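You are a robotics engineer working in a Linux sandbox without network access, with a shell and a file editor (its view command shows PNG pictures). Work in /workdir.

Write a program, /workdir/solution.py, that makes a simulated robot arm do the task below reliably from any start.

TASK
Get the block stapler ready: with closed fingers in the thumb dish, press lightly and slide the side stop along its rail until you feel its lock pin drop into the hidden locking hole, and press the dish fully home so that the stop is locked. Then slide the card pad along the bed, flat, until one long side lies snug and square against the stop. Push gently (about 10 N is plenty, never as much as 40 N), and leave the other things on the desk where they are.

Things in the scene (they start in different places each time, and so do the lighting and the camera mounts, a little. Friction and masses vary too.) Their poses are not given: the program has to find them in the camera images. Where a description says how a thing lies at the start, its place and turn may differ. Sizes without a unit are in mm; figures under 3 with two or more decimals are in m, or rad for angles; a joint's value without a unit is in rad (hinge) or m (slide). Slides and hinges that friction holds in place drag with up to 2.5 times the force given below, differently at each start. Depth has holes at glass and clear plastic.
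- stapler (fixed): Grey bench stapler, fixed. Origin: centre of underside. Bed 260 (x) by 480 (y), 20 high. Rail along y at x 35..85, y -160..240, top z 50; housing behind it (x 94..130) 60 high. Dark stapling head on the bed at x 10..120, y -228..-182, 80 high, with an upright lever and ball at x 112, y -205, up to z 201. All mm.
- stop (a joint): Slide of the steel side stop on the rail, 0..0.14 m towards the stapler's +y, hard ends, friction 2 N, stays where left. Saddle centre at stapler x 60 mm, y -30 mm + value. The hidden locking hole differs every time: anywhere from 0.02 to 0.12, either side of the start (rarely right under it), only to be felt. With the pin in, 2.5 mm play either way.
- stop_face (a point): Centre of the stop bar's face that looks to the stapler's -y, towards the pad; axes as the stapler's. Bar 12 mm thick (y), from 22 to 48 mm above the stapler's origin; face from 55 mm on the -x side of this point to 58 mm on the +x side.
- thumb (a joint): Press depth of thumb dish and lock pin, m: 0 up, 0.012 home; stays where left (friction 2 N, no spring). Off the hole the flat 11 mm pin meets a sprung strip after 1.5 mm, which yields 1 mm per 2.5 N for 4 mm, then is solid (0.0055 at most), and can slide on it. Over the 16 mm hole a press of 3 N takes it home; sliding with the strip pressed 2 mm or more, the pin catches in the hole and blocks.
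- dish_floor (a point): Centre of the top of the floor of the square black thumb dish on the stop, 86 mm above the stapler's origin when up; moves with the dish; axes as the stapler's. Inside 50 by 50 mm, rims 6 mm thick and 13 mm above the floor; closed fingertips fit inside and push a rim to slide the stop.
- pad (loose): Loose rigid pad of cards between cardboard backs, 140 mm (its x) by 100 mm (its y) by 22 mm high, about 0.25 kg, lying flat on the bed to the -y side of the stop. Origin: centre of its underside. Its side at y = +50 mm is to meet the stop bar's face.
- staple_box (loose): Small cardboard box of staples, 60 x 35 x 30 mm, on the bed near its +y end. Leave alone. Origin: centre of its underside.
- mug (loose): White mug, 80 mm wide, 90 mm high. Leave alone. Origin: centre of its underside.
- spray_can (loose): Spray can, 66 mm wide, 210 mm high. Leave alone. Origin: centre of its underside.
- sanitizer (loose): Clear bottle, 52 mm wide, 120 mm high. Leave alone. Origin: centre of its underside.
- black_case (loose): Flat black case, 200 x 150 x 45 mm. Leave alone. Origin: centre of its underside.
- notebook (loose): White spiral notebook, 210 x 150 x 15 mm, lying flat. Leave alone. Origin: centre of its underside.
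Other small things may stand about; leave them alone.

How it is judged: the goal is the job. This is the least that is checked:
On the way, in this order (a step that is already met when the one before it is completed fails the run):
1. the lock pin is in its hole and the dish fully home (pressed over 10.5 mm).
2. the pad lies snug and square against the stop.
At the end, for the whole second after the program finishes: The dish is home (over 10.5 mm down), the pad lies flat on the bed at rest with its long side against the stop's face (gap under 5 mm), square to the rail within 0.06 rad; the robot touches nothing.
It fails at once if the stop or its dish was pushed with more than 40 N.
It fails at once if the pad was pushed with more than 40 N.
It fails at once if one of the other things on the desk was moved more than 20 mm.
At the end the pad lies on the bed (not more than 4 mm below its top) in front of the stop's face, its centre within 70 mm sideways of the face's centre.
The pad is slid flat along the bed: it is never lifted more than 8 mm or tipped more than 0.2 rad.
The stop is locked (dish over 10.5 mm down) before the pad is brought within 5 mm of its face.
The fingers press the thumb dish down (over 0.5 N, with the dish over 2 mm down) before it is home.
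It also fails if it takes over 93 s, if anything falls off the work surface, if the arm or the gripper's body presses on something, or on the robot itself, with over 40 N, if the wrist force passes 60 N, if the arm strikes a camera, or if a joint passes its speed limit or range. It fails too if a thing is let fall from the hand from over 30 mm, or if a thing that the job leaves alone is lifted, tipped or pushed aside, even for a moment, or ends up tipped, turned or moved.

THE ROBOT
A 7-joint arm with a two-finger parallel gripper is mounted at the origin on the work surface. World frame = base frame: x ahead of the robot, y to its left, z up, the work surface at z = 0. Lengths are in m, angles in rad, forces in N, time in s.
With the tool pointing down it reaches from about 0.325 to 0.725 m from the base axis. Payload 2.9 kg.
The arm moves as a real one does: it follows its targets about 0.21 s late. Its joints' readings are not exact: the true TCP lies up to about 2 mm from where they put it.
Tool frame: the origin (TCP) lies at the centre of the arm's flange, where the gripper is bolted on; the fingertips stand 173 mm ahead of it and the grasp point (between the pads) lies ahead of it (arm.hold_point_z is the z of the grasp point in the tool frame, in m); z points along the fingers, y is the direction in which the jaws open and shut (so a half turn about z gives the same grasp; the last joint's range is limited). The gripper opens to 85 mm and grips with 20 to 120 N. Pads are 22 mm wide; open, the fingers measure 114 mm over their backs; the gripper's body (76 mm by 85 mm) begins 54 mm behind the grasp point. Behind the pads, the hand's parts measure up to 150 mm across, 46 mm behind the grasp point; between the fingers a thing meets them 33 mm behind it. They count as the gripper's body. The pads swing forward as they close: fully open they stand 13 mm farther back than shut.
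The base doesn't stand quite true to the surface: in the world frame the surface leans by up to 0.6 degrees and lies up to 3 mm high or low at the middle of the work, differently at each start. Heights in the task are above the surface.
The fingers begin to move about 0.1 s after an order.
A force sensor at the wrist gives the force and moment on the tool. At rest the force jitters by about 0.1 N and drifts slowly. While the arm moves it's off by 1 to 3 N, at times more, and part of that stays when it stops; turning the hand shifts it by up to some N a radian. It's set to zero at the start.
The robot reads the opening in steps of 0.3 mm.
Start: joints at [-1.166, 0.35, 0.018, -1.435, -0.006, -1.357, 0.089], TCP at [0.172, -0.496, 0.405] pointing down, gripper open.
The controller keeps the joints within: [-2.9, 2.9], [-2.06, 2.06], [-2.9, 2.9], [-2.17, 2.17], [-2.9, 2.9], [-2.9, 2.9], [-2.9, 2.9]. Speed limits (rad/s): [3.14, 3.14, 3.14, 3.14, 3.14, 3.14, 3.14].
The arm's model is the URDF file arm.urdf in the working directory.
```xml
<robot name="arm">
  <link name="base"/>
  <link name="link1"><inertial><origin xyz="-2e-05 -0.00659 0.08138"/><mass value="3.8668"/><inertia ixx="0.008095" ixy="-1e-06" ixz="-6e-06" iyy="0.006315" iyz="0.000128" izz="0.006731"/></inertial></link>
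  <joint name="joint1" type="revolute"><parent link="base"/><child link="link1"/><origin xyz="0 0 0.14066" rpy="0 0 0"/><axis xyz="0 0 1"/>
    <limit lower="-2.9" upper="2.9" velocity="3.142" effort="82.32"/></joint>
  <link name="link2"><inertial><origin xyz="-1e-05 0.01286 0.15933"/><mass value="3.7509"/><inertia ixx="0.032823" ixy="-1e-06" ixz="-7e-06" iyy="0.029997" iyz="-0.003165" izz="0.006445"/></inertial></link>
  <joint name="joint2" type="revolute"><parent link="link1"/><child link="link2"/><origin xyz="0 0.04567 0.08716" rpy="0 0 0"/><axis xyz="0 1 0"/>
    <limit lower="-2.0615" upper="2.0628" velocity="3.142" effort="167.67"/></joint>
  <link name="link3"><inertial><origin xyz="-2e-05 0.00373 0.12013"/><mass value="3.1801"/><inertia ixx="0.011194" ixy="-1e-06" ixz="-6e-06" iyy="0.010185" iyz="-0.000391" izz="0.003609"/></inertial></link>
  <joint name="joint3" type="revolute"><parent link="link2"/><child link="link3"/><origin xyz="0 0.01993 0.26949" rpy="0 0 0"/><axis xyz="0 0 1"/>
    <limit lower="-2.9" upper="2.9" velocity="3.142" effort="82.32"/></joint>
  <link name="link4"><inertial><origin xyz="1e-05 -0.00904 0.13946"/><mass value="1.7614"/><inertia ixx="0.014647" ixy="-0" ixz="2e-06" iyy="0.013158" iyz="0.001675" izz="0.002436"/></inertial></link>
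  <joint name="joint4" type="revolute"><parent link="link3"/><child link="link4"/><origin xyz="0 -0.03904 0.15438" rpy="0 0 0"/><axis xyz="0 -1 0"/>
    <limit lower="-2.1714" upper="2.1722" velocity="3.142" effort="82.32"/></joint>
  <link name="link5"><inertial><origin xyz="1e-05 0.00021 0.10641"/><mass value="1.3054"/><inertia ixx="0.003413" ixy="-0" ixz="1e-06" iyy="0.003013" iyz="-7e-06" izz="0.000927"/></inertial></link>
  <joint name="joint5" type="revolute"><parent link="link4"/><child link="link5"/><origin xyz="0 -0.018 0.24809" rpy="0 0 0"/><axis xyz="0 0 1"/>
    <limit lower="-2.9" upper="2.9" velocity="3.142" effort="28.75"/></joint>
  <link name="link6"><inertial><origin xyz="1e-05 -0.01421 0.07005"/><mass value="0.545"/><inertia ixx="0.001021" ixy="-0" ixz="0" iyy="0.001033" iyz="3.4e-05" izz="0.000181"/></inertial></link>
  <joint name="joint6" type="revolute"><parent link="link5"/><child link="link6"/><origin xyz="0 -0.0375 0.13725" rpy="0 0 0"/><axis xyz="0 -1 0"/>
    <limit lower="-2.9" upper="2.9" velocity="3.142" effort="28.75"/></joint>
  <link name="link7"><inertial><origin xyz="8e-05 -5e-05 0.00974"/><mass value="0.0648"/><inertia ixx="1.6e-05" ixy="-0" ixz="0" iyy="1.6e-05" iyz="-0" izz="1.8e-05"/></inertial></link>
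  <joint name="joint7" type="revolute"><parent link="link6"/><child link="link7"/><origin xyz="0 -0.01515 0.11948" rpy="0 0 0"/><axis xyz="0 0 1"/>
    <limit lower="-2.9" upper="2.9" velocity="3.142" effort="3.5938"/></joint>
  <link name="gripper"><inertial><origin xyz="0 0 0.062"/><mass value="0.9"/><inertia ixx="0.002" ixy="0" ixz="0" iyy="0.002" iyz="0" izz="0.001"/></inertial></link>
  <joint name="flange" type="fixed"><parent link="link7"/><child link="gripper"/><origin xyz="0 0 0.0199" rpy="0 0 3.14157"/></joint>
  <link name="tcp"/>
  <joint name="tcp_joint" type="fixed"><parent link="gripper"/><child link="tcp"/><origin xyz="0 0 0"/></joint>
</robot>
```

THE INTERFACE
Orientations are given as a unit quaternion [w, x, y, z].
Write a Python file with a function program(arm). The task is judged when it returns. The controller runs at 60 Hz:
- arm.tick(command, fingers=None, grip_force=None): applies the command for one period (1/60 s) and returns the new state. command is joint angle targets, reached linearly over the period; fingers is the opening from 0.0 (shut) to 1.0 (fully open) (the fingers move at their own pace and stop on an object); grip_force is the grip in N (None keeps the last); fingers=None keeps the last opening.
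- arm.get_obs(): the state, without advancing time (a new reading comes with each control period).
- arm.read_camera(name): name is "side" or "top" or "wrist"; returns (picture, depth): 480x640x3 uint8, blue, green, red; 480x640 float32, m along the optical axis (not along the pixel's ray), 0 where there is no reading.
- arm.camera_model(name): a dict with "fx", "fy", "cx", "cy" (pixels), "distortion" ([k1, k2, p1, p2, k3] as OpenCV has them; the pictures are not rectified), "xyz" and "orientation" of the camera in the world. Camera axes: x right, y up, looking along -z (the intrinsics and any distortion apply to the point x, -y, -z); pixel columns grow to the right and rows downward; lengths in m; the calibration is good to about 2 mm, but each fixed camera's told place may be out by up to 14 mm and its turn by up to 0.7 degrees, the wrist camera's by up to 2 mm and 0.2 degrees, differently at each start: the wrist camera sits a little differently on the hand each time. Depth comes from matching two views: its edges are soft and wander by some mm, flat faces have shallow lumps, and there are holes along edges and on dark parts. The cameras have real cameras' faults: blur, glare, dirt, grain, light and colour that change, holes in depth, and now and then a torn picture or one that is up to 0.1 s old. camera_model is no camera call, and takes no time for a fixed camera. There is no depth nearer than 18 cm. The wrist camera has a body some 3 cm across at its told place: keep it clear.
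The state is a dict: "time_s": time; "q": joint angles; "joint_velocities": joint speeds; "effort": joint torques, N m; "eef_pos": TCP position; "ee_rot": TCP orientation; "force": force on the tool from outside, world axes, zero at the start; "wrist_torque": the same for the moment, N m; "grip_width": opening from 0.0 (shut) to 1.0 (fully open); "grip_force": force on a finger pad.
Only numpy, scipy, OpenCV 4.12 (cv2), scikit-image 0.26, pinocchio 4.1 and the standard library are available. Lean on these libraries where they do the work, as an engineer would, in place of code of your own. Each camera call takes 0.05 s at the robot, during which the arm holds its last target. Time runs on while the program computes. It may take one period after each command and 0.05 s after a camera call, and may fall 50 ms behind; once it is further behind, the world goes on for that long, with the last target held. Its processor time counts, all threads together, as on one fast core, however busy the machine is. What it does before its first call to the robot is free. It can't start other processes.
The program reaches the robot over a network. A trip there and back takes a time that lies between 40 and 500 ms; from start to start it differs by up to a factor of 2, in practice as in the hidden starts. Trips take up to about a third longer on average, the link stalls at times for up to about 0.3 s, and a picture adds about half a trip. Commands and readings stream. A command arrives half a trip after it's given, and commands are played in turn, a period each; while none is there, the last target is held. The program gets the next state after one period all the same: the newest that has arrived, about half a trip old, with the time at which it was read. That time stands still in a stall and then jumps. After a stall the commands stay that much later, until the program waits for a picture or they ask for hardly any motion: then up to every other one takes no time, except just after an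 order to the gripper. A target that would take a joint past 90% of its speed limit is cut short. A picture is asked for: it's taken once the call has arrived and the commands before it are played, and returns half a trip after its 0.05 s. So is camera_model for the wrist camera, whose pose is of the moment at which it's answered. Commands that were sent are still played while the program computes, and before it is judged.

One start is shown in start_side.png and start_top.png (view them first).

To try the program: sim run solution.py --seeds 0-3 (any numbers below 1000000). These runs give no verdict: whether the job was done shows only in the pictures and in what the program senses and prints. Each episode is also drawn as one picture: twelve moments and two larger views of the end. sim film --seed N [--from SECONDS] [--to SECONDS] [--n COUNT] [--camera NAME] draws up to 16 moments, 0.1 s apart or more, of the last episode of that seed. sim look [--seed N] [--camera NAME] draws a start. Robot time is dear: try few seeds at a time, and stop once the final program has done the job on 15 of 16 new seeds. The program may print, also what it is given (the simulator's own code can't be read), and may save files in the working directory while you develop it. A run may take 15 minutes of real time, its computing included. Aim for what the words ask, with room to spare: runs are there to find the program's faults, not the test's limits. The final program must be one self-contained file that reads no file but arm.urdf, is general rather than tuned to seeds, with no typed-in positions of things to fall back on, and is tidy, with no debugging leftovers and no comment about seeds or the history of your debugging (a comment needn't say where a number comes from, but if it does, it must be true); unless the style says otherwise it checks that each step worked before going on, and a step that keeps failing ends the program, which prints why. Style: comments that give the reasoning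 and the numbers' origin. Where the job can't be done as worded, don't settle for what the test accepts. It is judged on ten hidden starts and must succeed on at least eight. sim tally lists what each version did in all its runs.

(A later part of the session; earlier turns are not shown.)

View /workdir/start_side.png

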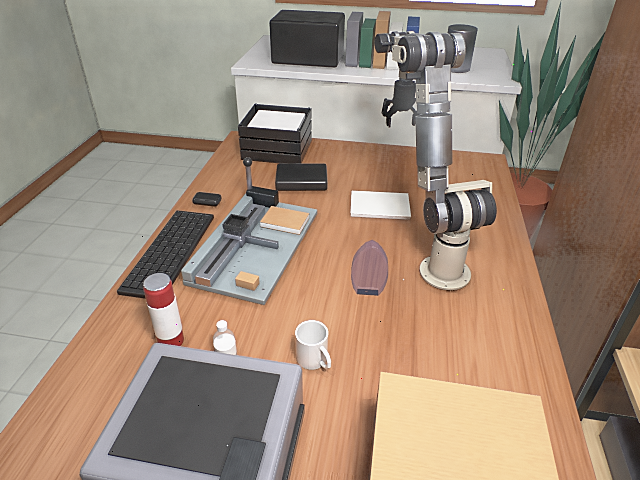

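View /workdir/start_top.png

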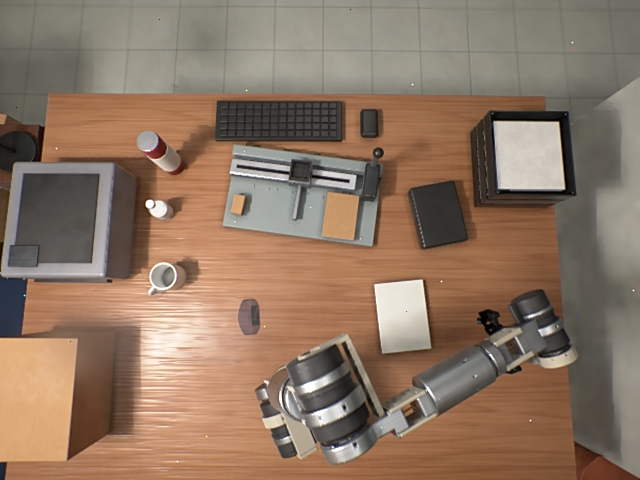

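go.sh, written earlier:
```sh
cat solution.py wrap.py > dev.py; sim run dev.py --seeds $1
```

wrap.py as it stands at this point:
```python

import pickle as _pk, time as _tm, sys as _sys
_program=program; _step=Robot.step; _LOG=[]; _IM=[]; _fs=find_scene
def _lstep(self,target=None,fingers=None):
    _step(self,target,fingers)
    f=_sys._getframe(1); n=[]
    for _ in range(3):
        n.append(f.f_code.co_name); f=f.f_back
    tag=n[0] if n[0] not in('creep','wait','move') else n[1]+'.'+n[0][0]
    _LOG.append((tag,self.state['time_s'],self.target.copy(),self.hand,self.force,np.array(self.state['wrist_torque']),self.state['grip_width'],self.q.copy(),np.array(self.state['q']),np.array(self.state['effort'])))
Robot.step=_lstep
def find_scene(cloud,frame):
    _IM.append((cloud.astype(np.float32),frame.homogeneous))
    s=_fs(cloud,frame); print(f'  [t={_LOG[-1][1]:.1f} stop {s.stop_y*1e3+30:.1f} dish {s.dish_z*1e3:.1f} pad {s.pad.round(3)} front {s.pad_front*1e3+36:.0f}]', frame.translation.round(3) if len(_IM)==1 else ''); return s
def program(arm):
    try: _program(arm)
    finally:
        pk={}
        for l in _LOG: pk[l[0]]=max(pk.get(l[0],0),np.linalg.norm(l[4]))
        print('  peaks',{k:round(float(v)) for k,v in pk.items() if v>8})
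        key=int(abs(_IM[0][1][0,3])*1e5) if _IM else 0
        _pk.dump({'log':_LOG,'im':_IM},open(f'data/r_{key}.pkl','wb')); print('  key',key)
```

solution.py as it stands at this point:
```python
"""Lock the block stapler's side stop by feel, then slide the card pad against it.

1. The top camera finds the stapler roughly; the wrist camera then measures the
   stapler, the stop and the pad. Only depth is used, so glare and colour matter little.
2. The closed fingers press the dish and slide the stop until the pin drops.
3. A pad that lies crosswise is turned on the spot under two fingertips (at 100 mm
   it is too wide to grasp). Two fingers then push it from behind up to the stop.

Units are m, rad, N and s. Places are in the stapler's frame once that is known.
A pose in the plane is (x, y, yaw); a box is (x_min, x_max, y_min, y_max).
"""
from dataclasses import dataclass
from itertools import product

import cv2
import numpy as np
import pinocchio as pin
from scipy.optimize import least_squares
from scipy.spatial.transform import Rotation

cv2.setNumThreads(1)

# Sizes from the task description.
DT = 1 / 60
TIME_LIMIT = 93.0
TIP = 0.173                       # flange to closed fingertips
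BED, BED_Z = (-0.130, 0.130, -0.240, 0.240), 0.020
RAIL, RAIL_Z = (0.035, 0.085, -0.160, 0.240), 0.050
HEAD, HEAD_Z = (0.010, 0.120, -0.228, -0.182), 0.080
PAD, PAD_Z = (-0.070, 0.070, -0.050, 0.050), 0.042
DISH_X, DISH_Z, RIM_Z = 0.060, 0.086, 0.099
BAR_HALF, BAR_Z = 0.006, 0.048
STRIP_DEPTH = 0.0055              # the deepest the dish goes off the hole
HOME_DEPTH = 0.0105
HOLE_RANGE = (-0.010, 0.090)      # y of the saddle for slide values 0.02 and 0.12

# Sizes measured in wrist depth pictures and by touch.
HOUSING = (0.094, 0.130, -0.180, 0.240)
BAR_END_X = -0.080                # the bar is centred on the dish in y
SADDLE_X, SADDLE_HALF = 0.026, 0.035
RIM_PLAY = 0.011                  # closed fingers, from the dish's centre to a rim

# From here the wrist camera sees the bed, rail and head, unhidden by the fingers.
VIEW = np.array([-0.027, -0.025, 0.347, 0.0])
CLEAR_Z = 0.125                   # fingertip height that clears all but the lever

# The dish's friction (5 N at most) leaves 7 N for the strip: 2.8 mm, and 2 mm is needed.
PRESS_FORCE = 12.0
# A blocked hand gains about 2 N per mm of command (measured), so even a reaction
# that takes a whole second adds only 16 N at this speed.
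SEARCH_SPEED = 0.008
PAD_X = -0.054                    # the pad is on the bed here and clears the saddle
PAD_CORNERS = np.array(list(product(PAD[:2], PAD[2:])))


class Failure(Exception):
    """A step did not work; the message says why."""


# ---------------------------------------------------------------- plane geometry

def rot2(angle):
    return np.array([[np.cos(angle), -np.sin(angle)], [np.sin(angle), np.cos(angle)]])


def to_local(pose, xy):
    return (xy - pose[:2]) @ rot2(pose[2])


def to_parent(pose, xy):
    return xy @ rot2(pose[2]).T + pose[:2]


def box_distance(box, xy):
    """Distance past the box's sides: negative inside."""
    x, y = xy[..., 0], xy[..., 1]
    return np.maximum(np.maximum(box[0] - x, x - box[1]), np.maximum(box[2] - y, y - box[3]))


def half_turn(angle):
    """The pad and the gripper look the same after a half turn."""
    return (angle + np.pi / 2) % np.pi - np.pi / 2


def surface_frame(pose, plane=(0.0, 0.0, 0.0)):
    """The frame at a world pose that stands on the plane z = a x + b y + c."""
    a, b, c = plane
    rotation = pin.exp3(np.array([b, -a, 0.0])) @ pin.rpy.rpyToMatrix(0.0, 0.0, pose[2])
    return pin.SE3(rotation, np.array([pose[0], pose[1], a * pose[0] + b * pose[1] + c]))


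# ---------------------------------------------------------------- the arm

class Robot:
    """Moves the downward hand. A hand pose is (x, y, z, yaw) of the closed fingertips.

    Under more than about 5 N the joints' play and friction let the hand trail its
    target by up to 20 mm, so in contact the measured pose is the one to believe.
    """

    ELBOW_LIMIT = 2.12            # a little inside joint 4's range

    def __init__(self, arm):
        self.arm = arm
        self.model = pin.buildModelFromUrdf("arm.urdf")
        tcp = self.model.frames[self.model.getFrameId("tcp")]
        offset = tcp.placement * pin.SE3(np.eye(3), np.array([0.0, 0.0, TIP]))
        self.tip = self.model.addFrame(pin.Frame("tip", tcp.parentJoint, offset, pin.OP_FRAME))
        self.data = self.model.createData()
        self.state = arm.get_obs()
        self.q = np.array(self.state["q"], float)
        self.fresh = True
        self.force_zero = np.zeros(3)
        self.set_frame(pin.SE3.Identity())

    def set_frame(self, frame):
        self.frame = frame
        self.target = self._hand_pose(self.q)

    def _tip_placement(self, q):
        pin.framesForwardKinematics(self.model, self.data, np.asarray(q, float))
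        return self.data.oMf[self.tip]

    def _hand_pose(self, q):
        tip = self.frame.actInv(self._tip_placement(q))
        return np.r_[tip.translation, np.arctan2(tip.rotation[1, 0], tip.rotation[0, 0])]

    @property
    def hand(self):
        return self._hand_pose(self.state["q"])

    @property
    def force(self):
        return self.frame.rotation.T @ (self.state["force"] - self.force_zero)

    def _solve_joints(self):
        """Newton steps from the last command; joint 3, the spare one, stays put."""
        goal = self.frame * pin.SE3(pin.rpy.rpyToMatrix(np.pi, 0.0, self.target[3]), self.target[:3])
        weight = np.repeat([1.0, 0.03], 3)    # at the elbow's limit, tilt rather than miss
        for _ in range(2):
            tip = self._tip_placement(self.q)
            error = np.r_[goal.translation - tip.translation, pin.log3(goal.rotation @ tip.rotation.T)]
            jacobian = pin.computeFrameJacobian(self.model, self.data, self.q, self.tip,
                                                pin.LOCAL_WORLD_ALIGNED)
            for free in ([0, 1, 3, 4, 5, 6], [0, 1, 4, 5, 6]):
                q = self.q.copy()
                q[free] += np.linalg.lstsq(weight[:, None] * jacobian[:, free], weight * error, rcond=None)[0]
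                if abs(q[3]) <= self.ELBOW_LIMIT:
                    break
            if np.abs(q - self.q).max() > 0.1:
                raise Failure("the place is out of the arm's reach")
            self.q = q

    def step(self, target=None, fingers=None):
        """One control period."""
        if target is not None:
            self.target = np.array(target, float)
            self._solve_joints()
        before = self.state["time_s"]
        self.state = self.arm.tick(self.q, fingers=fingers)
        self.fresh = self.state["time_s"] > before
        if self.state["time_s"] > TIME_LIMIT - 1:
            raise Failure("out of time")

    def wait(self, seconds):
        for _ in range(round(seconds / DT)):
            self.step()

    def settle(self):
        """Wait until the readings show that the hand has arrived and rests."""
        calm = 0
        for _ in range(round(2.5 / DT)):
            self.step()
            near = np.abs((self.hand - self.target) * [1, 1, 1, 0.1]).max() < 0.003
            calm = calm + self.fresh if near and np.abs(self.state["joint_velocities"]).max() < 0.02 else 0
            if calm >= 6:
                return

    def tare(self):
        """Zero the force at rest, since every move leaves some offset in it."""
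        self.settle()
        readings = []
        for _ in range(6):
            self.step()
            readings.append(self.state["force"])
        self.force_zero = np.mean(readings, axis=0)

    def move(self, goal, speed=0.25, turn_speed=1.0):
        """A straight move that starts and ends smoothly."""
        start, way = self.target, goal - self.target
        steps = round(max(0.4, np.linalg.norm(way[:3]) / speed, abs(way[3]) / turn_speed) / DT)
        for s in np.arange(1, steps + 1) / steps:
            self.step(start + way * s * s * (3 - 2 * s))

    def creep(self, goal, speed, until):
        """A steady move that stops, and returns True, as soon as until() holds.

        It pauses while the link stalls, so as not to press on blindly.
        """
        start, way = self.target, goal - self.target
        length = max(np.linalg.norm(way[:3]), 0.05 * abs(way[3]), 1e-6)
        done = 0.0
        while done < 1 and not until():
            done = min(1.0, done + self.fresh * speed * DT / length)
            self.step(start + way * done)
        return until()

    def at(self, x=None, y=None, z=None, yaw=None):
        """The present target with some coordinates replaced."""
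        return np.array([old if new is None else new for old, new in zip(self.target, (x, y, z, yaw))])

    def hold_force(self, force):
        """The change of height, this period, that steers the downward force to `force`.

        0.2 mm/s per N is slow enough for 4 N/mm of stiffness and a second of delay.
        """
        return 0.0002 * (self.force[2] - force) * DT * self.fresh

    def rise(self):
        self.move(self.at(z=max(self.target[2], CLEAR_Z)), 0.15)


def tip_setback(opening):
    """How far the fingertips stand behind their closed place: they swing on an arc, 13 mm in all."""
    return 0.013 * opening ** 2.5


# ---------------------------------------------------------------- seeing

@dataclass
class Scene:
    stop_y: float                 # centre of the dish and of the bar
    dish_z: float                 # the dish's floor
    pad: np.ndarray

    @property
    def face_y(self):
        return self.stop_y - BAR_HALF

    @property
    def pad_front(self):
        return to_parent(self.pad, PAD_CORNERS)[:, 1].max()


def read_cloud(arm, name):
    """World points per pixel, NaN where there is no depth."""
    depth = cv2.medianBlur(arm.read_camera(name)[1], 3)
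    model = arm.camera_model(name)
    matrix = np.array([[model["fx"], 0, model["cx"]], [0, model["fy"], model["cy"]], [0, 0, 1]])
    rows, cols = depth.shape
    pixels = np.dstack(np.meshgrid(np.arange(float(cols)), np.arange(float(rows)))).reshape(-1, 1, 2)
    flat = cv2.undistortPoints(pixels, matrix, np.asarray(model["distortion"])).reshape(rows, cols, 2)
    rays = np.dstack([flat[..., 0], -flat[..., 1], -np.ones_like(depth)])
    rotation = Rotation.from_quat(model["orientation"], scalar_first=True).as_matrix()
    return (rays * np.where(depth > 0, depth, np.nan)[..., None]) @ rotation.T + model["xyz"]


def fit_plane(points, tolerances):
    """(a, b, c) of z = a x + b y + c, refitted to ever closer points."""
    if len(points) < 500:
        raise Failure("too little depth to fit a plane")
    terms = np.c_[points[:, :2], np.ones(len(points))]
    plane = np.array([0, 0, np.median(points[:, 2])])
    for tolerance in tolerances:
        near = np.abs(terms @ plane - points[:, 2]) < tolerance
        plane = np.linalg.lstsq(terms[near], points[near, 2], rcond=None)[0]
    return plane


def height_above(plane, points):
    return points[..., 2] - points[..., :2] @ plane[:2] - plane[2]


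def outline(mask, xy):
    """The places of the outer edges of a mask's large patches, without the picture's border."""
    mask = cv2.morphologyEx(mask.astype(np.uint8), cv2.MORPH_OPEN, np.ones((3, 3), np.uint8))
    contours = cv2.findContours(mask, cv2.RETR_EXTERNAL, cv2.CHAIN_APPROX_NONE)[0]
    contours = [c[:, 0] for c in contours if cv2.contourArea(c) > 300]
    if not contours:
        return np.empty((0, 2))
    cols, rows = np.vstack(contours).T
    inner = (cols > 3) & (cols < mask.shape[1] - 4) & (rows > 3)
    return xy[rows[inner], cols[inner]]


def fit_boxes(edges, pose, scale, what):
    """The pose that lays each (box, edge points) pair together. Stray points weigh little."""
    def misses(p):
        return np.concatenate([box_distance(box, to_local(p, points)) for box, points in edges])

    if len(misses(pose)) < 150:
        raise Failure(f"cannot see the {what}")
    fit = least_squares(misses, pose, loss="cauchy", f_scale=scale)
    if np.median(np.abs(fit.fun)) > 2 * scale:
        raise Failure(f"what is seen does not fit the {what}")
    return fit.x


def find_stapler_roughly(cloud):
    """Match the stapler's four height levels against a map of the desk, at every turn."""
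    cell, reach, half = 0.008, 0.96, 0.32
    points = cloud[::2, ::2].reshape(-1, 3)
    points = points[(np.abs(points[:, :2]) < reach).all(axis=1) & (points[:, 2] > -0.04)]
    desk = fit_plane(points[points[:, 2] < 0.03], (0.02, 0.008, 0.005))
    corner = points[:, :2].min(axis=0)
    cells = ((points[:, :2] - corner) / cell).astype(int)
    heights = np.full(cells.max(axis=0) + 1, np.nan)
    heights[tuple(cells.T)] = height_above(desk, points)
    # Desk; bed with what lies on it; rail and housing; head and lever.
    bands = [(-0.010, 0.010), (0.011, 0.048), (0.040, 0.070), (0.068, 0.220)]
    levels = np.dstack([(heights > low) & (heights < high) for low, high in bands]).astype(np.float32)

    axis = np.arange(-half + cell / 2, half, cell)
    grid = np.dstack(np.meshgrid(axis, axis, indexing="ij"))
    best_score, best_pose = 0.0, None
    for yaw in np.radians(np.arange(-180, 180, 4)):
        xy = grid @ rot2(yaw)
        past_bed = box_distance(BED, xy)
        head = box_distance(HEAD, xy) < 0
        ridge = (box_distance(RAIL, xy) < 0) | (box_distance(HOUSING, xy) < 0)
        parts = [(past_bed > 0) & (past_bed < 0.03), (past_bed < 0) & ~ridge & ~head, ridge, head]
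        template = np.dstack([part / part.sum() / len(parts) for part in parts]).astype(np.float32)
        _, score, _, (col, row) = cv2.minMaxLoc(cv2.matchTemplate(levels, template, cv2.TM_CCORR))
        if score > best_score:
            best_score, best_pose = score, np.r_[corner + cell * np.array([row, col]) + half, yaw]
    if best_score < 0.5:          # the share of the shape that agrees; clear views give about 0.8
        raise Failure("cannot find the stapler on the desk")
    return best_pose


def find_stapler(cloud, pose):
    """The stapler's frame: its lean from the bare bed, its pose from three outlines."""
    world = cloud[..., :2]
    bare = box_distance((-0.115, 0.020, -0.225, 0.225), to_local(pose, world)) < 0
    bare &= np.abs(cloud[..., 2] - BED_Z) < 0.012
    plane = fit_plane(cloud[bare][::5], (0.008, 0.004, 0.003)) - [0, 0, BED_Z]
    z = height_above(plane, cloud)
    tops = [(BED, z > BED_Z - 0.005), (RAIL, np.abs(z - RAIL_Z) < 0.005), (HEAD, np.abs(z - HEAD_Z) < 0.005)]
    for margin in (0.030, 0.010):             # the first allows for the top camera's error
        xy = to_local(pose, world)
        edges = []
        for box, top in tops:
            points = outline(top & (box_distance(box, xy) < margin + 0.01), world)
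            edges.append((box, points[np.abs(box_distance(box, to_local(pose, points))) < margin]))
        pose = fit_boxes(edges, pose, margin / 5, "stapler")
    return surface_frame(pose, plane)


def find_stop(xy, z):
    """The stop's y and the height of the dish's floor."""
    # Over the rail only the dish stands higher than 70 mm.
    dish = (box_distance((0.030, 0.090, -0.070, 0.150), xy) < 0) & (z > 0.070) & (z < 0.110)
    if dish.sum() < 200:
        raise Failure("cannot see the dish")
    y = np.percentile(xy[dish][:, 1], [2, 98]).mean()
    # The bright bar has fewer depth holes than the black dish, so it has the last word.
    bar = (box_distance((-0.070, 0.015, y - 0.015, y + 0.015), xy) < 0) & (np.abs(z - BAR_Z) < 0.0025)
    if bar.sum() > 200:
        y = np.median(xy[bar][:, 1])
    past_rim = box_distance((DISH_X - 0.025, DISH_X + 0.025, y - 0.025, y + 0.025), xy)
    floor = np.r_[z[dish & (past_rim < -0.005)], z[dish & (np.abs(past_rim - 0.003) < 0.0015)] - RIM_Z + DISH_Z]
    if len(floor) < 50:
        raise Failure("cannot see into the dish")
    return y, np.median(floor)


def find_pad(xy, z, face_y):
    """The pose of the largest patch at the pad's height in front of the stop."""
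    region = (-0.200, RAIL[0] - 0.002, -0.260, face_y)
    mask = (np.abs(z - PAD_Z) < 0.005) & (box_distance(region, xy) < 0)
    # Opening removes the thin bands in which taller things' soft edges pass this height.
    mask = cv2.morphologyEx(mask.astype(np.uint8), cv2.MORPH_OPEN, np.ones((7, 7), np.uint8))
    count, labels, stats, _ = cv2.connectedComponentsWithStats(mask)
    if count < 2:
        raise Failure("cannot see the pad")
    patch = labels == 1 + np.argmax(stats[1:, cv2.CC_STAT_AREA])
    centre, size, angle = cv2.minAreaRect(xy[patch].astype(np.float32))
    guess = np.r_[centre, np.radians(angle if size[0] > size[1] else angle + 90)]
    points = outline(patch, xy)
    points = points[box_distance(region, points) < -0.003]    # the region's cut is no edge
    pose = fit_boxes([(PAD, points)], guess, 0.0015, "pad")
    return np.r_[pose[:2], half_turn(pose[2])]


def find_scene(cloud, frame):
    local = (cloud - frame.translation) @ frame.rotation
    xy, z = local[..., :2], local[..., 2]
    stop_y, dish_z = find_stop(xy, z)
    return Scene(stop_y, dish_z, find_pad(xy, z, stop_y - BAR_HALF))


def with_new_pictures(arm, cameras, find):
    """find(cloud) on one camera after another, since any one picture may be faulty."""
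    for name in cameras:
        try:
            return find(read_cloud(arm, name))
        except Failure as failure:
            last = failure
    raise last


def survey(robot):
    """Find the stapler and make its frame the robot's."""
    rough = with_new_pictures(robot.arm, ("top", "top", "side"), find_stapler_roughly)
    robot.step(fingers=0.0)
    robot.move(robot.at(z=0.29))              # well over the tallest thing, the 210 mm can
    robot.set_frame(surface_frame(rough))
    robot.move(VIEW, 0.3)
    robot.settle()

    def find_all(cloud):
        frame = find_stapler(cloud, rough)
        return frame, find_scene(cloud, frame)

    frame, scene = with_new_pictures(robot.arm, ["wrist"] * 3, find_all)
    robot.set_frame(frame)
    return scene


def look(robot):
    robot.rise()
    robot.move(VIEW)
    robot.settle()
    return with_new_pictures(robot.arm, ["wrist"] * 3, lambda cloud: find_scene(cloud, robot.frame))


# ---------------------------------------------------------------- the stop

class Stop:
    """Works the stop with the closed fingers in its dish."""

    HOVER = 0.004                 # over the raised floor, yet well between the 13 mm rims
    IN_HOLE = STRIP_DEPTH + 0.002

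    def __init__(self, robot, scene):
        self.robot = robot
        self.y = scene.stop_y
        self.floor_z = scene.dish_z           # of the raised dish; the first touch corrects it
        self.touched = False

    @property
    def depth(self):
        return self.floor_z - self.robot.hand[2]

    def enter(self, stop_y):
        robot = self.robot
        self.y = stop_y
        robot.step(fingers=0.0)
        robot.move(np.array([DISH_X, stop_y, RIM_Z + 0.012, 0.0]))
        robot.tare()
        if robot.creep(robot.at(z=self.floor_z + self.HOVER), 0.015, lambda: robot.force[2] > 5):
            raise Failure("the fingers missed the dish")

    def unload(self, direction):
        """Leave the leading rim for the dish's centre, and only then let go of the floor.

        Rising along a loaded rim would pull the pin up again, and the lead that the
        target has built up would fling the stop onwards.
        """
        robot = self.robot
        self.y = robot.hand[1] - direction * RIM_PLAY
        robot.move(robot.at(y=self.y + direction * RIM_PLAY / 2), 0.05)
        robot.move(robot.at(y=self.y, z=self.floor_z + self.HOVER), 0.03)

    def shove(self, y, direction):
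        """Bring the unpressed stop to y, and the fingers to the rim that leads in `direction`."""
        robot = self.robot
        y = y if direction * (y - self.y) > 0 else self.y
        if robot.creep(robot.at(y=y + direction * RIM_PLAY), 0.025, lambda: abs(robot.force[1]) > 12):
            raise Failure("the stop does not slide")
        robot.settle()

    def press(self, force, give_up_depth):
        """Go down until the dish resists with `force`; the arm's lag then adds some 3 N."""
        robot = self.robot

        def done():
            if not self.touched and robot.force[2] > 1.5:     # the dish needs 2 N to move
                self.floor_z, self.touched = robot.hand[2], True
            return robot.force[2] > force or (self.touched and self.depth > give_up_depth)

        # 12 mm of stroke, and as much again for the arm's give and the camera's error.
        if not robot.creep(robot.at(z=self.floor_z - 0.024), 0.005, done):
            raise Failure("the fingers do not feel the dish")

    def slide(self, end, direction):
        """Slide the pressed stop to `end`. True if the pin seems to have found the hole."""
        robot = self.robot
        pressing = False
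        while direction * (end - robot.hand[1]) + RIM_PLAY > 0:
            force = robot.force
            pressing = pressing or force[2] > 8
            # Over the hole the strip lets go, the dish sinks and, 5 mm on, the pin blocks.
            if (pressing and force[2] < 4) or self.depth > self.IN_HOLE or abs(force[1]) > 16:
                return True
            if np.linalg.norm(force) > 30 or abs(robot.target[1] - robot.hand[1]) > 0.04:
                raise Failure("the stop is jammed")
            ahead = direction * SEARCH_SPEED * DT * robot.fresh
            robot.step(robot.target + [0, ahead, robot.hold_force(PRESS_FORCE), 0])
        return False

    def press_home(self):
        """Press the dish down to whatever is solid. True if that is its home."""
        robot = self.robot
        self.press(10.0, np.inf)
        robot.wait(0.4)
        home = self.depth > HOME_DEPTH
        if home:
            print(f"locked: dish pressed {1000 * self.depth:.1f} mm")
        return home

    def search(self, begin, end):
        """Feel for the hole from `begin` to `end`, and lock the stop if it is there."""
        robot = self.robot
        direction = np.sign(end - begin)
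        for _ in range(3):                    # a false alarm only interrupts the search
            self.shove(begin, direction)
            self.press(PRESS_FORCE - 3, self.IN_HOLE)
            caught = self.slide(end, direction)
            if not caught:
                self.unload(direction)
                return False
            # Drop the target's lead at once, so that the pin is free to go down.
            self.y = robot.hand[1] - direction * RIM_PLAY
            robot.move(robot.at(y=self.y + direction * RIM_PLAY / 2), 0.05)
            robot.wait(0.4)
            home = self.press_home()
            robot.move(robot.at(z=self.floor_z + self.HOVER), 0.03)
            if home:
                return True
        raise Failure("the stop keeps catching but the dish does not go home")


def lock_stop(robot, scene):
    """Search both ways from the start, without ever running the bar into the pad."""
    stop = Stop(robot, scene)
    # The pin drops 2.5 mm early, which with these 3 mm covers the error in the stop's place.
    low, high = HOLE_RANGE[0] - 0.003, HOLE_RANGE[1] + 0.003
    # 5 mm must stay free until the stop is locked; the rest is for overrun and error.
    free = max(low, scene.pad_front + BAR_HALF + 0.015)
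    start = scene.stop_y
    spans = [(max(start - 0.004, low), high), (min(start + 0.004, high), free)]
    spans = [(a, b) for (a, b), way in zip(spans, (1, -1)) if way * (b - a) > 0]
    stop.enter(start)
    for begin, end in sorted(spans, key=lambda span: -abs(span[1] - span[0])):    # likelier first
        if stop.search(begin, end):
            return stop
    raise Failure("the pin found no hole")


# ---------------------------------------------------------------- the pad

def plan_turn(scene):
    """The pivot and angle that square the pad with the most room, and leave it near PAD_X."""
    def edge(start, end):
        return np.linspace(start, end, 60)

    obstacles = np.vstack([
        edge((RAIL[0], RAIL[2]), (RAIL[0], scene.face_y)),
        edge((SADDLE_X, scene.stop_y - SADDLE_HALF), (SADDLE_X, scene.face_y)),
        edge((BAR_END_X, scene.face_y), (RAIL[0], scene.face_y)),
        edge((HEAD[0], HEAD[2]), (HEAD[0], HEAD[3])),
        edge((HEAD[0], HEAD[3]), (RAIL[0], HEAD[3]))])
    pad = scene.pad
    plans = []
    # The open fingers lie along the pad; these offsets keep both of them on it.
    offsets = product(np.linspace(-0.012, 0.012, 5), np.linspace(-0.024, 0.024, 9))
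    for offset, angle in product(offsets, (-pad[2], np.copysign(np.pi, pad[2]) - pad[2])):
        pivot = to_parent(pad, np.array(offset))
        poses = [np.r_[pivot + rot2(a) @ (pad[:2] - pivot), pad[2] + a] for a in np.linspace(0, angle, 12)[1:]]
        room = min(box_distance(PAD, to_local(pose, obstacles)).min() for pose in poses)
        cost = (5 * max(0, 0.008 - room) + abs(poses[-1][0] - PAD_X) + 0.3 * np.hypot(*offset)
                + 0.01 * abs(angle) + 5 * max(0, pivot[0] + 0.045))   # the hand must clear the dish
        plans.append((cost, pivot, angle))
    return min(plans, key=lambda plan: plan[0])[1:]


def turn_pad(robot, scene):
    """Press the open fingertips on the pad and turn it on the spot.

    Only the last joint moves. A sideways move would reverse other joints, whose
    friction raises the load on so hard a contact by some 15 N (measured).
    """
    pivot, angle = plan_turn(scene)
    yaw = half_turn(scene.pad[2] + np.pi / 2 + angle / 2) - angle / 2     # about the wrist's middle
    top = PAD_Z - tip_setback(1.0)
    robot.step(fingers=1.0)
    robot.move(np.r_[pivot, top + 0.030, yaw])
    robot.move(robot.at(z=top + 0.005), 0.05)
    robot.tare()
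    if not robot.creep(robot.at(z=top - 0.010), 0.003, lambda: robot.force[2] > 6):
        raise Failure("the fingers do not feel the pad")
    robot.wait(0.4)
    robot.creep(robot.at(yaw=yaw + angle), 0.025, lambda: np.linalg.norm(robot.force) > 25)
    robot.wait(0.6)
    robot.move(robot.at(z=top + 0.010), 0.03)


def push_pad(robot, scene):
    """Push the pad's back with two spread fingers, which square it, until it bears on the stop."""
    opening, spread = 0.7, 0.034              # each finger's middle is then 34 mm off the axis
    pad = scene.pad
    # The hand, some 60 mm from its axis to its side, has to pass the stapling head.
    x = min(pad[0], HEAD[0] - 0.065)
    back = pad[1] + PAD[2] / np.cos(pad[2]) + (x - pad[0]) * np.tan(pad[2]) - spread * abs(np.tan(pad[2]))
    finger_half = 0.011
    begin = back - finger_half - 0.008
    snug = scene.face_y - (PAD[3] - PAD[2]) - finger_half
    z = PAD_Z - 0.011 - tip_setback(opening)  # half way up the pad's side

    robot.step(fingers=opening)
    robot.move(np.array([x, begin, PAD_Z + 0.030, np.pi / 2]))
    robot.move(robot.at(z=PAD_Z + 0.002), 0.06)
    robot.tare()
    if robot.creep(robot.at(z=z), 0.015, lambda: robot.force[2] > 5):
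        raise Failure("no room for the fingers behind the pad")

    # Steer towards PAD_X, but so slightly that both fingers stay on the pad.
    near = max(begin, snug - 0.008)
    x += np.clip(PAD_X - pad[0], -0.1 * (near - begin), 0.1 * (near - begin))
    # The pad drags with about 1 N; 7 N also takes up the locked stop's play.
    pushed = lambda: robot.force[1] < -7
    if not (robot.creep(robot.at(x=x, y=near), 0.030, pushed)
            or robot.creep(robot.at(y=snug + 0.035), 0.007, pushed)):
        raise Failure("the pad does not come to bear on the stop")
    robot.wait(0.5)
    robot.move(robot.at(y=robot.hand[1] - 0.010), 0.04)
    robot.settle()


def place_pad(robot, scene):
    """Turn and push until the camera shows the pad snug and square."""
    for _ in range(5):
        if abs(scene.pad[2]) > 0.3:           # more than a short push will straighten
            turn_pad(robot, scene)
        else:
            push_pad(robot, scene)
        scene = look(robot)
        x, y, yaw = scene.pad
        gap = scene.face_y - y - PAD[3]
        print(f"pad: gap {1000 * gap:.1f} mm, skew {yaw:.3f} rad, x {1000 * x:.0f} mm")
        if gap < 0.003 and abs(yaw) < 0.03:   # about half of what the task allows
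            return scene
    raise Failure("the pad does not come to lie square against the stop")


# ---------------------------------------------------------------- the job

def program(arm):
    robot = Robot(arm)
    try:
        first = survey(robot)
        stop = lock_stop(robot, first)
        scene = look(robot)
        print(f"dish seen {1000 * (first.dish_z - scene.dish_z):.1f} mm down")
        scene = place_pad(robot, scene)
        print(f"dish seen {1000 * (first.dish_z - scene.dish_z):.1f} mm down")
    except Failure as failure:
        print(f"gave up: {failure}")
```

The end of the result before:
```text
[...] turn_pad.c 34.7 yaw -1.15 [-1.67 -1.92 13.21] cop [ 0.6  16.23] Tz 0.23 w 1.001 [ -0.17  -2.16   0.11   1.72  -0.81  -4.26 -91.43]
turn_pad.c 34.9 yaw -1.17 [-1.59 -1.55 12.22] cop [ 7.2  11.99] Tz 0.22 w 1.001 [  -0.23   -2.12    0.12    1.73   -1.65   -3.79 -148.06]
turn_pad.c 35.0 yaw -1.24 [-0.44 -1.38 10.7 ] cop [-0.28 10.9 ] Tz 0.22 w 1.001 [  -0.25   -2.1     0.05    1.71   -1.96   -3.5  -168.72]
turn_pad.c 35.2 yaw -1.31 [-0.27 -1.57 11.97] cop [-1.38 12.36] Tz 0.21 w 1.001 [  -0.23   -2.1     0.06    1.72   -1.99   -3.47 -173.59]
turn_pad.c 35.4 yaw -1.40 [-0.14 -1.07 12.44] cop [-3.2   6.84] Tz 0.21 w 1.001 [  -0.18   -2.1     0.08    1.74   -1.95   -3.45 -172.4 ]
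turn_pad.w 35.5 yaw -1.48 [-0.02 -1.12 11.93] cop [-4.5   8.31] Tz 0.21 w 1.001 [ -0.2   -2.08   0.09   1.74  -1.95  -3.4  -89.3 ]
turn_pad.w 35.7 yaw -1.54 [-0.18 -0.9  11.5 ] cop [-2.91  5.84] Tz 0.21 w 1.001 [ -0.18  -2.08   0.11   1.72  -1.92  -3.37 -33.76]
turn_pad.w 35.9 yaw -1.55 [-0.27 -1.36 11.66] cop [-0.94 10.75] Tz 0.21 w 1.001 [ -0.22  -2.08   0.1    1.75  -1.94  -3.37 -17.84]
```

```bash
cd /workdir; python - <<'E'
s=open('solution.py').read()
def rep(a,b):
    global s
    assert s.count(a)==1,a
    s=s.replace(a,b)
rep('''# The dish's friction (5 N at most) leaves 7 N for the strip: 2.8 mm, and 2 mm is needed.
PRESS_FORCE = 12.0''','''# The dish's friction (5 N at most) leaves 6 N for the strip: 2.4 mm, and 2 mm is needed.
PRESS_FORCE = 11.0''')
rep('''PAD_CORNERS = np.array(list(product(PAD[:2], PAD[2:])))
''','''# Until the stop is locked 5 mm must stay free before the pad; the rest is for overrun and error.
PAD_CLEARANCE = 0.015
FINGER_HALF = 0.011               # half a finger's width
''')
rep('''HOLE_RANGE = (-0.010, 0.090)      # y of the saddle for slide values 0.02 and 0.12
''','''HOLE_RANGE = (-0.010, 0.090)      # y of the saddle for slide values 0.02 and 0.12
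STOP_END = 0.110                  # and at the slide's far hard end
''')
rep('''        if self.state["time_s"] > TIME_LIMIT - 1:
            raise Failure("out of time")
''','')
rep('''    def hold_force(self, force):
        """The change of height, this period, that steers the downward force to `force`.

        0.2 mm/s per N is slow enough for 4 N/mm of stiffness and a second of delay.
        """
        return 0.0002 * (self.force[2] - force) * DT * self.fresh

''','')
rep('''    @property
    def pad_front(self):
        return to_parent(self.pad, PAD_CORNERS)[:, 1].max()
''','''    @property
    def pad_outline(self):
        corners = np.array([[PAD[0], PAD[2]], [PAD[1], PAD[2]], [PAD[1], PAD[3]], [PAD[0], PAD[3]]])
        return to_parent(self.pad, np.linspace(corners, np.roll(corners, 1, axis=0), 100).reshape(-1, 2))

    @property
    def lowest_stop_y(self):
        """How far the unlocked stop may go towards the pad."""
        return self.pad_outline[:, 1].max() + PAD_CLEARANCE + BAR_HALF
''')
a=s.index('def with_new_pictures'); b=s.index('# ---------------------------------------------------------------- the pad')
s=s[:a]+'''class Eyes:
    """Takes the hand to where its camera sees everything, and measures the scene."""

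    def __init__(self, robot):
        self.robot = robot
        self.frame = None         # the stapler's, as the wrist camera sees it

    def _find(self, cameras, find):
        """find(cloud) on one picture after another, since any one may be faulty."""
        for name in cameras[:-1]:
            with suppress(Failure):
                return find(read_cloud(self.robot.arm, name))
        return find(read_cloud(self.robot.arm, cameras[-1]))

    def survey(self):
        """The first look: finds the stapler too, and makes its frame the robot's."""
        robot = self.robot
        rough = self._find(["top", "top", "side"], find_stapler_roughly)
        robot.step(fingers=0.0)
        robot.move(robot.at(z=0.29))          # well over the 210 mm spray can
        robot.set_frame(surface_frame(rough))
        robot.move(VIEW, 0.3)
        robot.settle()

        def find_all(cloud):
            frame = find_stapler(cloud, rough)
            return frame, find_scene(cloud, frame)

        self.frame, scene = self._find(["wrist"] * 3, find_all)
        robot.set_frame(self.frame)
        return scene

    def look(self):
        self.robot.rise()
        self.robot.move(VIEW)
        self.robot.settle()
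        return self._find(["wrist"] * 3, lambda cloud: find_scene(cloud, self.frame))


# ---------------------------------------------------------------- the stop

class Stop:
    """Works the stop with the closed fingers in its dish."""

    HOVER = 0.004                 # over the raised floor, yet well between the 13 mm rims
    IN_HOLE = STRIP_DEPTH + 0.002

    def __init__(self, robot, scene):
        self.robot = robot
        self.y = scene.stop_y
        self.floor_z = scene.dish_z           # of the raised dish

    @property
    def depth(self):
        return self.floor_z - self.robot.hand[2]

    def seen_home(self, scene):
        """Whether the camera, which is good to about 1 mm on this, shows the dish down."""
        return self.floor_z - scene.dish_z > HOME_DEPTH

    def enter(self, y):
        """Put the closed fingers over the middle of the dish at y."""
        robot = self.robot
        self.y = y
        robot.step(fingers=0.0)
        robot.move(np.array([DISH_X, y, RIM_Z + 0.012, 0.0]))
        robot.tare()
        if robot.creep(robot.at(z=self.floor_z + 0.007), 0.020, lambda: robot.force[2] > 5):
            raise Failure("the fingers missed the dish")

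    def correct_height(self):
        """Touch the floor and shift the robot's frame to match: depth is some mm out."""
        robot = self.robot
        robot.settle()
        # The dish needs at least 2 N to move, so it is still up at 1.5 N.
        if not robot.creep(robot.at(z=self.floor_z - 0.012), 0.006, lambda: robot.force[2] > 1.5):
            raise Failure("the fingers do not feel the dish")
        if self.depth < -0.009:
            raise Failure("the fingers landed on the dish's rim")
        robot.set_frame(robot.frame * pin.SE3(np.eye(3), np.array([0.0, 0.0, -self.depth])))

    def hover(self):
        self.robot.move(self.robot.at(z=self.floor_z + self.HOVER), 0.03)

    def shove(self, y, direction):
        """Bring the fingers to the leading rim and the unpressed stop on to y. True if it blocks."""
        robot = self.robot
        self.hover()
        y = y if direction * (y - self.y) > 0 else self.y
        if robot.creep(robot.at(y=y + direction * RIM_PLAY), 0.025, lambda: abs(robot.force[1]) > 12):
            return True
        robot.settle()
        return False

    def press(self, force, deep_enough=np.inf):
        """Go down until the dish resists with `force`; the arm's lag then adds some 5 N."""
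        robot = self.robot
        # 12 mm of stroke, and as much again for the arm's give.
        if not robot.creep(robot.at(z=self.floor_z - 0.024), 0.005,
                           lambda: robot.force[2] > force or self.depth > deep_enough):
            raise Failure("the fingers do not feel the dish")

    def slide(self, end, direction):
        """Press, and slide the stop to `end`. True if the pin seems to have found the hole."""
        robot = self.robot
        self.press(6.5, self.IN_HOLE)         # just over the dish's own friction
        pressing = False
        while direction * (end - robot.hand[1]) + RIM_PLAY > 0:
            force = robot.force
            pressing = pressing or force[2] > 8
            # Over the hole the strip lets go, the dish sinks and, 5 mm on, the pin blocks.
            if (pressing and force[2] < 4) or self.depth > self.IN_HOLE or abs(force[1]) > 16:
                return True
            if np.linalg.norm(force) > 32 or abs(robot.target[1] - robot.hand[1]) > 0.04:
                raise Failure("the stop is jammed")
            # 0.3 mm/s per N holds the press steady despite some 4 N/mm and half a second's lag.
            velocity = np.array([0, direction * SEARCH_SPEED, 0.0003 * (force[2] - PRESS_FORCE), 0])
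            robot.step(robot.target + velocity * DT * robot.fresh)
        return False

    def leave_rim(self, direction):
        """Drop the lead that the target has built up, and ease off the leading rim.

        Otherwise the pin jams in the hole, or rising fingers drag the dish up again.
        """
        robot = self.robot
        self.y = robot.hand[1] - direction * RIM_PLAY
        robot.move(robot.at(y=self.y + direction * RIM_PLAY / 2), 0.05)
        robot.wait(0.3)

    def press_home(self):
        """Press the dish down to whatever is solid, and let go. True if that was its home."""
        self.press(8.0)
        self.robot.wait(0.4)
        depth = self.depth
        self.hover()
        if depth > HOME_DEPTH:
            print(f"stop locked: dish pressed {1000 * depth:.1f} mm")
        return depth > HOME_DEPTH

    def search(self, begin, end):
        """Feel for the hole from `begin` to `end`. True if the stop is then locked."""
        direction = np.sign(end - begin)
        for _ in range(3):                    # a false alarm only interrupts the search
            caught = self.shove(begin, direction) or self.slide(end, direction)
            self.leave_rim(direction)
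            if not caught:
                return False
            if self.press_home():
                return True
        raise Failure("the stop keeps catching but the dish does not go home")


def lock_stop(robot, eyes, stop, scene):
    """Search both ways from the start, never running the bar into the pad."""
    # The pin drops 2.5 mm early, which with these 3 mm covers the error in the stop's place.
    low, high = HOLE_RANGE[0] - 0.003, HOLE_RANGE[1] + 0.003
    overlap = 0.004
    start, free = scene.stop_y, max(low, scene.lowest_stop_y)
    up, down = (max(start - overlap, low), high), (min(start + overlap, high), free)
    spans = sorted([(up[1] - up[0], up), (down[0] - down[1], down)], reverse=True)    # likelier first
    stop.enter(start)
    stop.correct_height()
    if any(stop.search(*span) for length, span in spans if length > 0):
        return
    if free > low:
        print("the hole must be where the pad lies: moving the pad back")
        stop.shove(STOP_END - 0.005, 1)       # makes room for the fingers before the pad
        stop.leave_rim(1)
        robot.rise()
        push_pad_back(robot, scene, free - low + 0.005)
        scene = eyes.look()
        if scene.lowest_stop_y >= free:
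            raise Failure("the pad stays in the stop's way")
        stop.enter(scene.stop_y)
        if stop.search(free + overlap, max(low, scene.lowest_stop_y)):
            return
    raise Failure("the pin found no hole")


'''+s[b:]
rep('''    pivot, angle = plan_turn(scene)
''','''    pivot, angle = plan_turn(scene)
    angle *= 1.12                             # the fingers slip until both bear on the pad
''')
a=s.index('def push_pad')
s=s[:a]+'''def lower_beside_pad(robot, scene, direction):
    """Put two spread fingers down beside the pad, ready to push it along y in `direction`.

    Two fingers make the push stable and turn the pad square to the hand. The pad
    drags with only about 1 N, so the arm keeps closely to its path.
    """
    opening, outer = 0.7, 0.043               # the fingers' backs are then 43 mm off the axis
    # The hand's links reach some 60 mm from its axis and have to pass the stapling head.
    x = min(scene.pad[0], HEAD[0] - 0.065)
    edge = scene.pad_outline
    nearest = (direction * edge[np.abs(edge[:, 0] - x) < outer, 1]).min()
    y = direction * (nearest - FINGER_HALF - 0.008)

    robot.step(fingers=opening)
    robot.move(np.array([x, y, PAD_Z + 0.030, np.pi / 2]))
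    robot.move(robot.at(z=PAD_Z + 0.002), 0.06)
    robot.tare()
    half_way_up = (BED_Z + PAD_Z) / 2 - tip_setback(opening)
    if robot.creep(robot.at(z=half_way_up), 0.015, lambda: robot.force[2] > 5):
        raise Failure("no room for the fingers beside the pad")


def back_off(robot, direction):
    """Take the fingers off the pad's side before they rise, so that they cannot lift it."""
    robot.wait(0.5)
    robot.move(robot.at(y=robot.hand[1] - direction * 0.010), 0.04)
    robot.settle()
    robot.rise()


def push_pad_back(robot, scene, distance):
    lower_beside_pad(robot, scene, -1)
    robot.creep(robot.at(y=robot.target[1] - distance - 0.008), 0.030, lambda: robot.force[1] > 7)
    back_off(robot, -1)


def push_pad_to_stop(robot, scene):
    lower_beside_pad(robot, scene, 1)
    x, begin = robot.target[:2]
    snug = scene.face_y - (PAD[3] - PAD[2]) - FINGER_HALF
    near = max(begin, snug - 0.008)
    # Steer towards PAD_X, but so slightly that both fingers stay on the pad.
    x += np.clip(PAD_X - scene.pad[0], -0.1 * (near - begin), 0.1 * (near - begin))

    def bears():
        return robot.force[1] < -7            # enough to take up the locked stop's play as well

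    # The target may have to pass the snug place by the stop's play and the arm's give.
    if not (robot.creep(robot.at(x=x, y=near), 0.030, bears)
            or robot.creep(robot.at(y=snug + 0.035), 0.007, bears)):
        raise Failure("the pad does not come to bear on the stop")
    back_off(robot, 1)


def place_pad(robot, eyes, scene):
    """Turn and push until the camera shows the pad snug and square. Returns that scene."""
    for _ in range(6):
        if abs(scene.pad[2]) > 0.3:           # more than a short push will straighten
            turn_pad(robot, scene)
        else:
            push_pad_to_stop(robot, scene)
        scene = eyes.look()
        _, y, skew = scene.pad
        gap = scene.face_y - y - PAD[3]
        print(f"pad: gap {1000 * gap:.1f} mm, skew {skew:.3f} rad")
        # Half the skew that is allowed. Soft depth edges make gaps look up to 2 mm smaller.
        if gap < 0.0015 and abs(skew) < 0.03:
            return scene
    raise Failure("the pad does not come to lie square against the stop")


# ---------------------------------------------------------------- the job

def confirm_lock(eyes, stop, scene):
    """If the camera doubts that the dish is home, press it again. Returns the newest scene."""
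    if stop.seen_home(scene):
        return scene
    stop.enter(scene.stop_y)
    if not stop.press_home():
        raise Failure("the dish does not stay home")
    return eyes.look()


def program(arm):
    robot = Robot(arm)
    eyes = Eyes(robot)
    try:
        scene = eyes.survey()
        stop = Stop(robot, scene)
        lock_stop(robot, eyes, stop, scene)
        scene = confirm_lock(eyes, stop, eyes.look())
        scene = place_pad(robot, eyes, scene)
        confirm_lock(eyes, stop, scene)
        print("done: the stop is locked and the pad lies against it")
    except Failure as failure:
        print(f"gave up: {failure}")
        robot.rise()
'''
rep('from dataclasses import','from contextlib import suppress\nfrom dataclasses import')
rep('TIME_LIMIT = 93.0\n','')
open('solution.py','w').write(s)
E
sed -i 's/s.pad_front\*1e3+36/s.lowest_stop_y*1e3+15/' wrap.py; for s in 5 31 36 40; do sh go.sh $s | grep -v '^1 run'; done
```

```text
seed 5: ran (68.78 s, 1.04 s of it while the program computed)
  peaks (forces smoothed over 0.04 s; joint_speed as a share of its limit): {'wrist_N': 15.71, 'joint_speed': 0.61}
  printed:
      [t=3.2 stop 57.2 dish 85.9 pad [-0.054 -0.106  1.513] front 3] [ 0.487 -0.07  -0.004]
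    stop locked: dish pressed 12.2 mm
      [t=16.2 stop 56.9 dish 74.2 pad [-0.054 -0.106  1.514] front 3] 
      [t=28.9 stop 57.3 dish 74.1 pad [-0.077 -0.147 -0.972] front -25] 
    pad: gap 118.4 mm, skew -0.972 rad
      [t=40.3 stop 57.1 dish 73.8 pad [-0.075 -0.164 -0.372] front -56] 
    pad: gap 135.1 mm, skew -0.372 rad
      [t=50.2 stop 57.2 dish 73.8 pad [-0.068 -0.167  0.007] front -81] 
    pad: gap 138.5 mm, skew 0.007 rad
      [t=67.1 stop 60.6 dish 73.8 pad [-0.054 -0.024  0.008] front 63] 
    pad: gap -1.4 mm, skew 0.008 rad
    done: the stop is locked and the pad lies against it
      peaks {'hover.m': 15, 'press.c': 8, 'press_home.w': 15, 'rise.m': 11, 'turn_pad.m': 14, 'turn_pad.c': 16, 'turn_pad.w': 15, 'back_off.w': 12, 'back_off.m': 12}
      key 48688
seed 5 drawn, picture: /workdir/pics/film_7_5.png
seed 31: ran (62.0 s, 0.71 s of it while the program computed)
  peaks (forces smoothed over 0.04 s; joint_speed as a share of its limit): {'wrist_N': 17.97, 'joint_speed': 0.52}
  printed:
      [t=3.4 stop 44.3 dish 85.6 pad [-0.051 -0.085 -1.251] front 33] [ 0.581 -0.109  0.001]
    the hole must be where the pad lies: moving the pad back
      [t=47.0 stop 130.3 dish 83.3 pad [-0.055 -0.105 -1.234] front 14] 
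    gave up: the pin found no hole
      peaks {'hover.m': 17, 'shove.c': 8, 'press.c': 8, 'slide': 18, 'leave_rim.m': 16, 'leave_rim.w': 17}
      key 58076
seed 31 drawn, picture: /workdir/pics/film_8_31.png
seed 36: ran (93.99 s, 0.97 s of it while the program computed)
  peaks (forces smoothed over 0.04 s; joint_speed as a share of its limit): {'wrist_N': 18.09, 'joint_speed': 0.54}
  printed:
      [t=3.6 stop 68.7 dish 85.6 pad [-0.056 -0.084 -1.559] front 22] [ 0.504  0.049 -0.   ]
    the hole must be where the pad lies: moving the pad back
      [t=50.7 stop 124.1 dish 82.7 pad [-0.057 -0.11   1.565] front -4] 
    stop locked: dish pressed 12.1 mm
      [t=66.5 stop 39.8 dish 74.0 pad [-0.057 -0.11   1.57 ] front -4] 
      [t=79.1 stop 40.3 dish 73.5 pad [-0.059 -0.079  0.279] front 25] 
    pad: gap 33.1 mm, skew 0.279 rad
      [t=92.2 stop 41.5 dish 73.5 pad [-0.044 -0.043 -0.009] front 43] 
    pad: gap -1.2 mm, skew -0.009 rad
    done: the stop is locked and the pad lies against it
      peaks {'hover.m': 18, 'shove.c': 9, 'press.c': 9, 'slide': 14, 'leave_rim.m': 13, 'leave_rim.w': 19, 'back_off.w': 12, 'back_off.m': 12, 'press_home.w': 14, 'turn_pad.c': 12, 'turn_pad.w': 12}
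      key 50398
seed 36 drawn, picture: /workdir/pics/film_9_36.png
seed 40: ran (69.55 s, 0.96 s of it while the program computed)
  peaks (forces smoothed over 0.04 s; joint_speed as a share of its limit): {'wrist_N': 15.96, 'joint_speed': 0.57}
  printed:
      [t=3.4 stop 34.3 dish 85.4 pad [-0.064 -0.083 -1.557] front 23] [ 0.544 -0.039 -0.001]
    stop locked: dish pressed 12.3 mm
      [t=27.3 stop 112.6 dish 73.8 pad [-0.064 -0.084 -1.552] front 23] 
      [t=40.9 stop 113.4 dish 73.3 pad [-0.066 -0.11  -0.607] front 7] 
    pad: gap 137.3 mm, skew -0.607 rad
      [t=51.7 stop 112.4 dish 73.2 pad [-0.051 -0.109  0.07 ] front -18] 
    pad: gap 135.2 mm, skew 0.070 rad
      [t=67.8 stop 112.9 dish 73.3 pad [-0.052  0.029  0.   ] front 115] 
    pad: gap -2.3 mm, skew 0.000 rad
    done: the stop is locked and the pad lies against it
      peaks {'hover.m': 12, 'press.c': 8, 'slide': 14, 'press_home.w': 12, 'turn_pad.m': 15, 'turn_pad.c': 15, 'turn_pad.w': 15, 'back_off.w': 11, 'back_off.m': 11}
      key 54425
seed 40 drawn, picture: /workdir/pics/film_10_40.png
```

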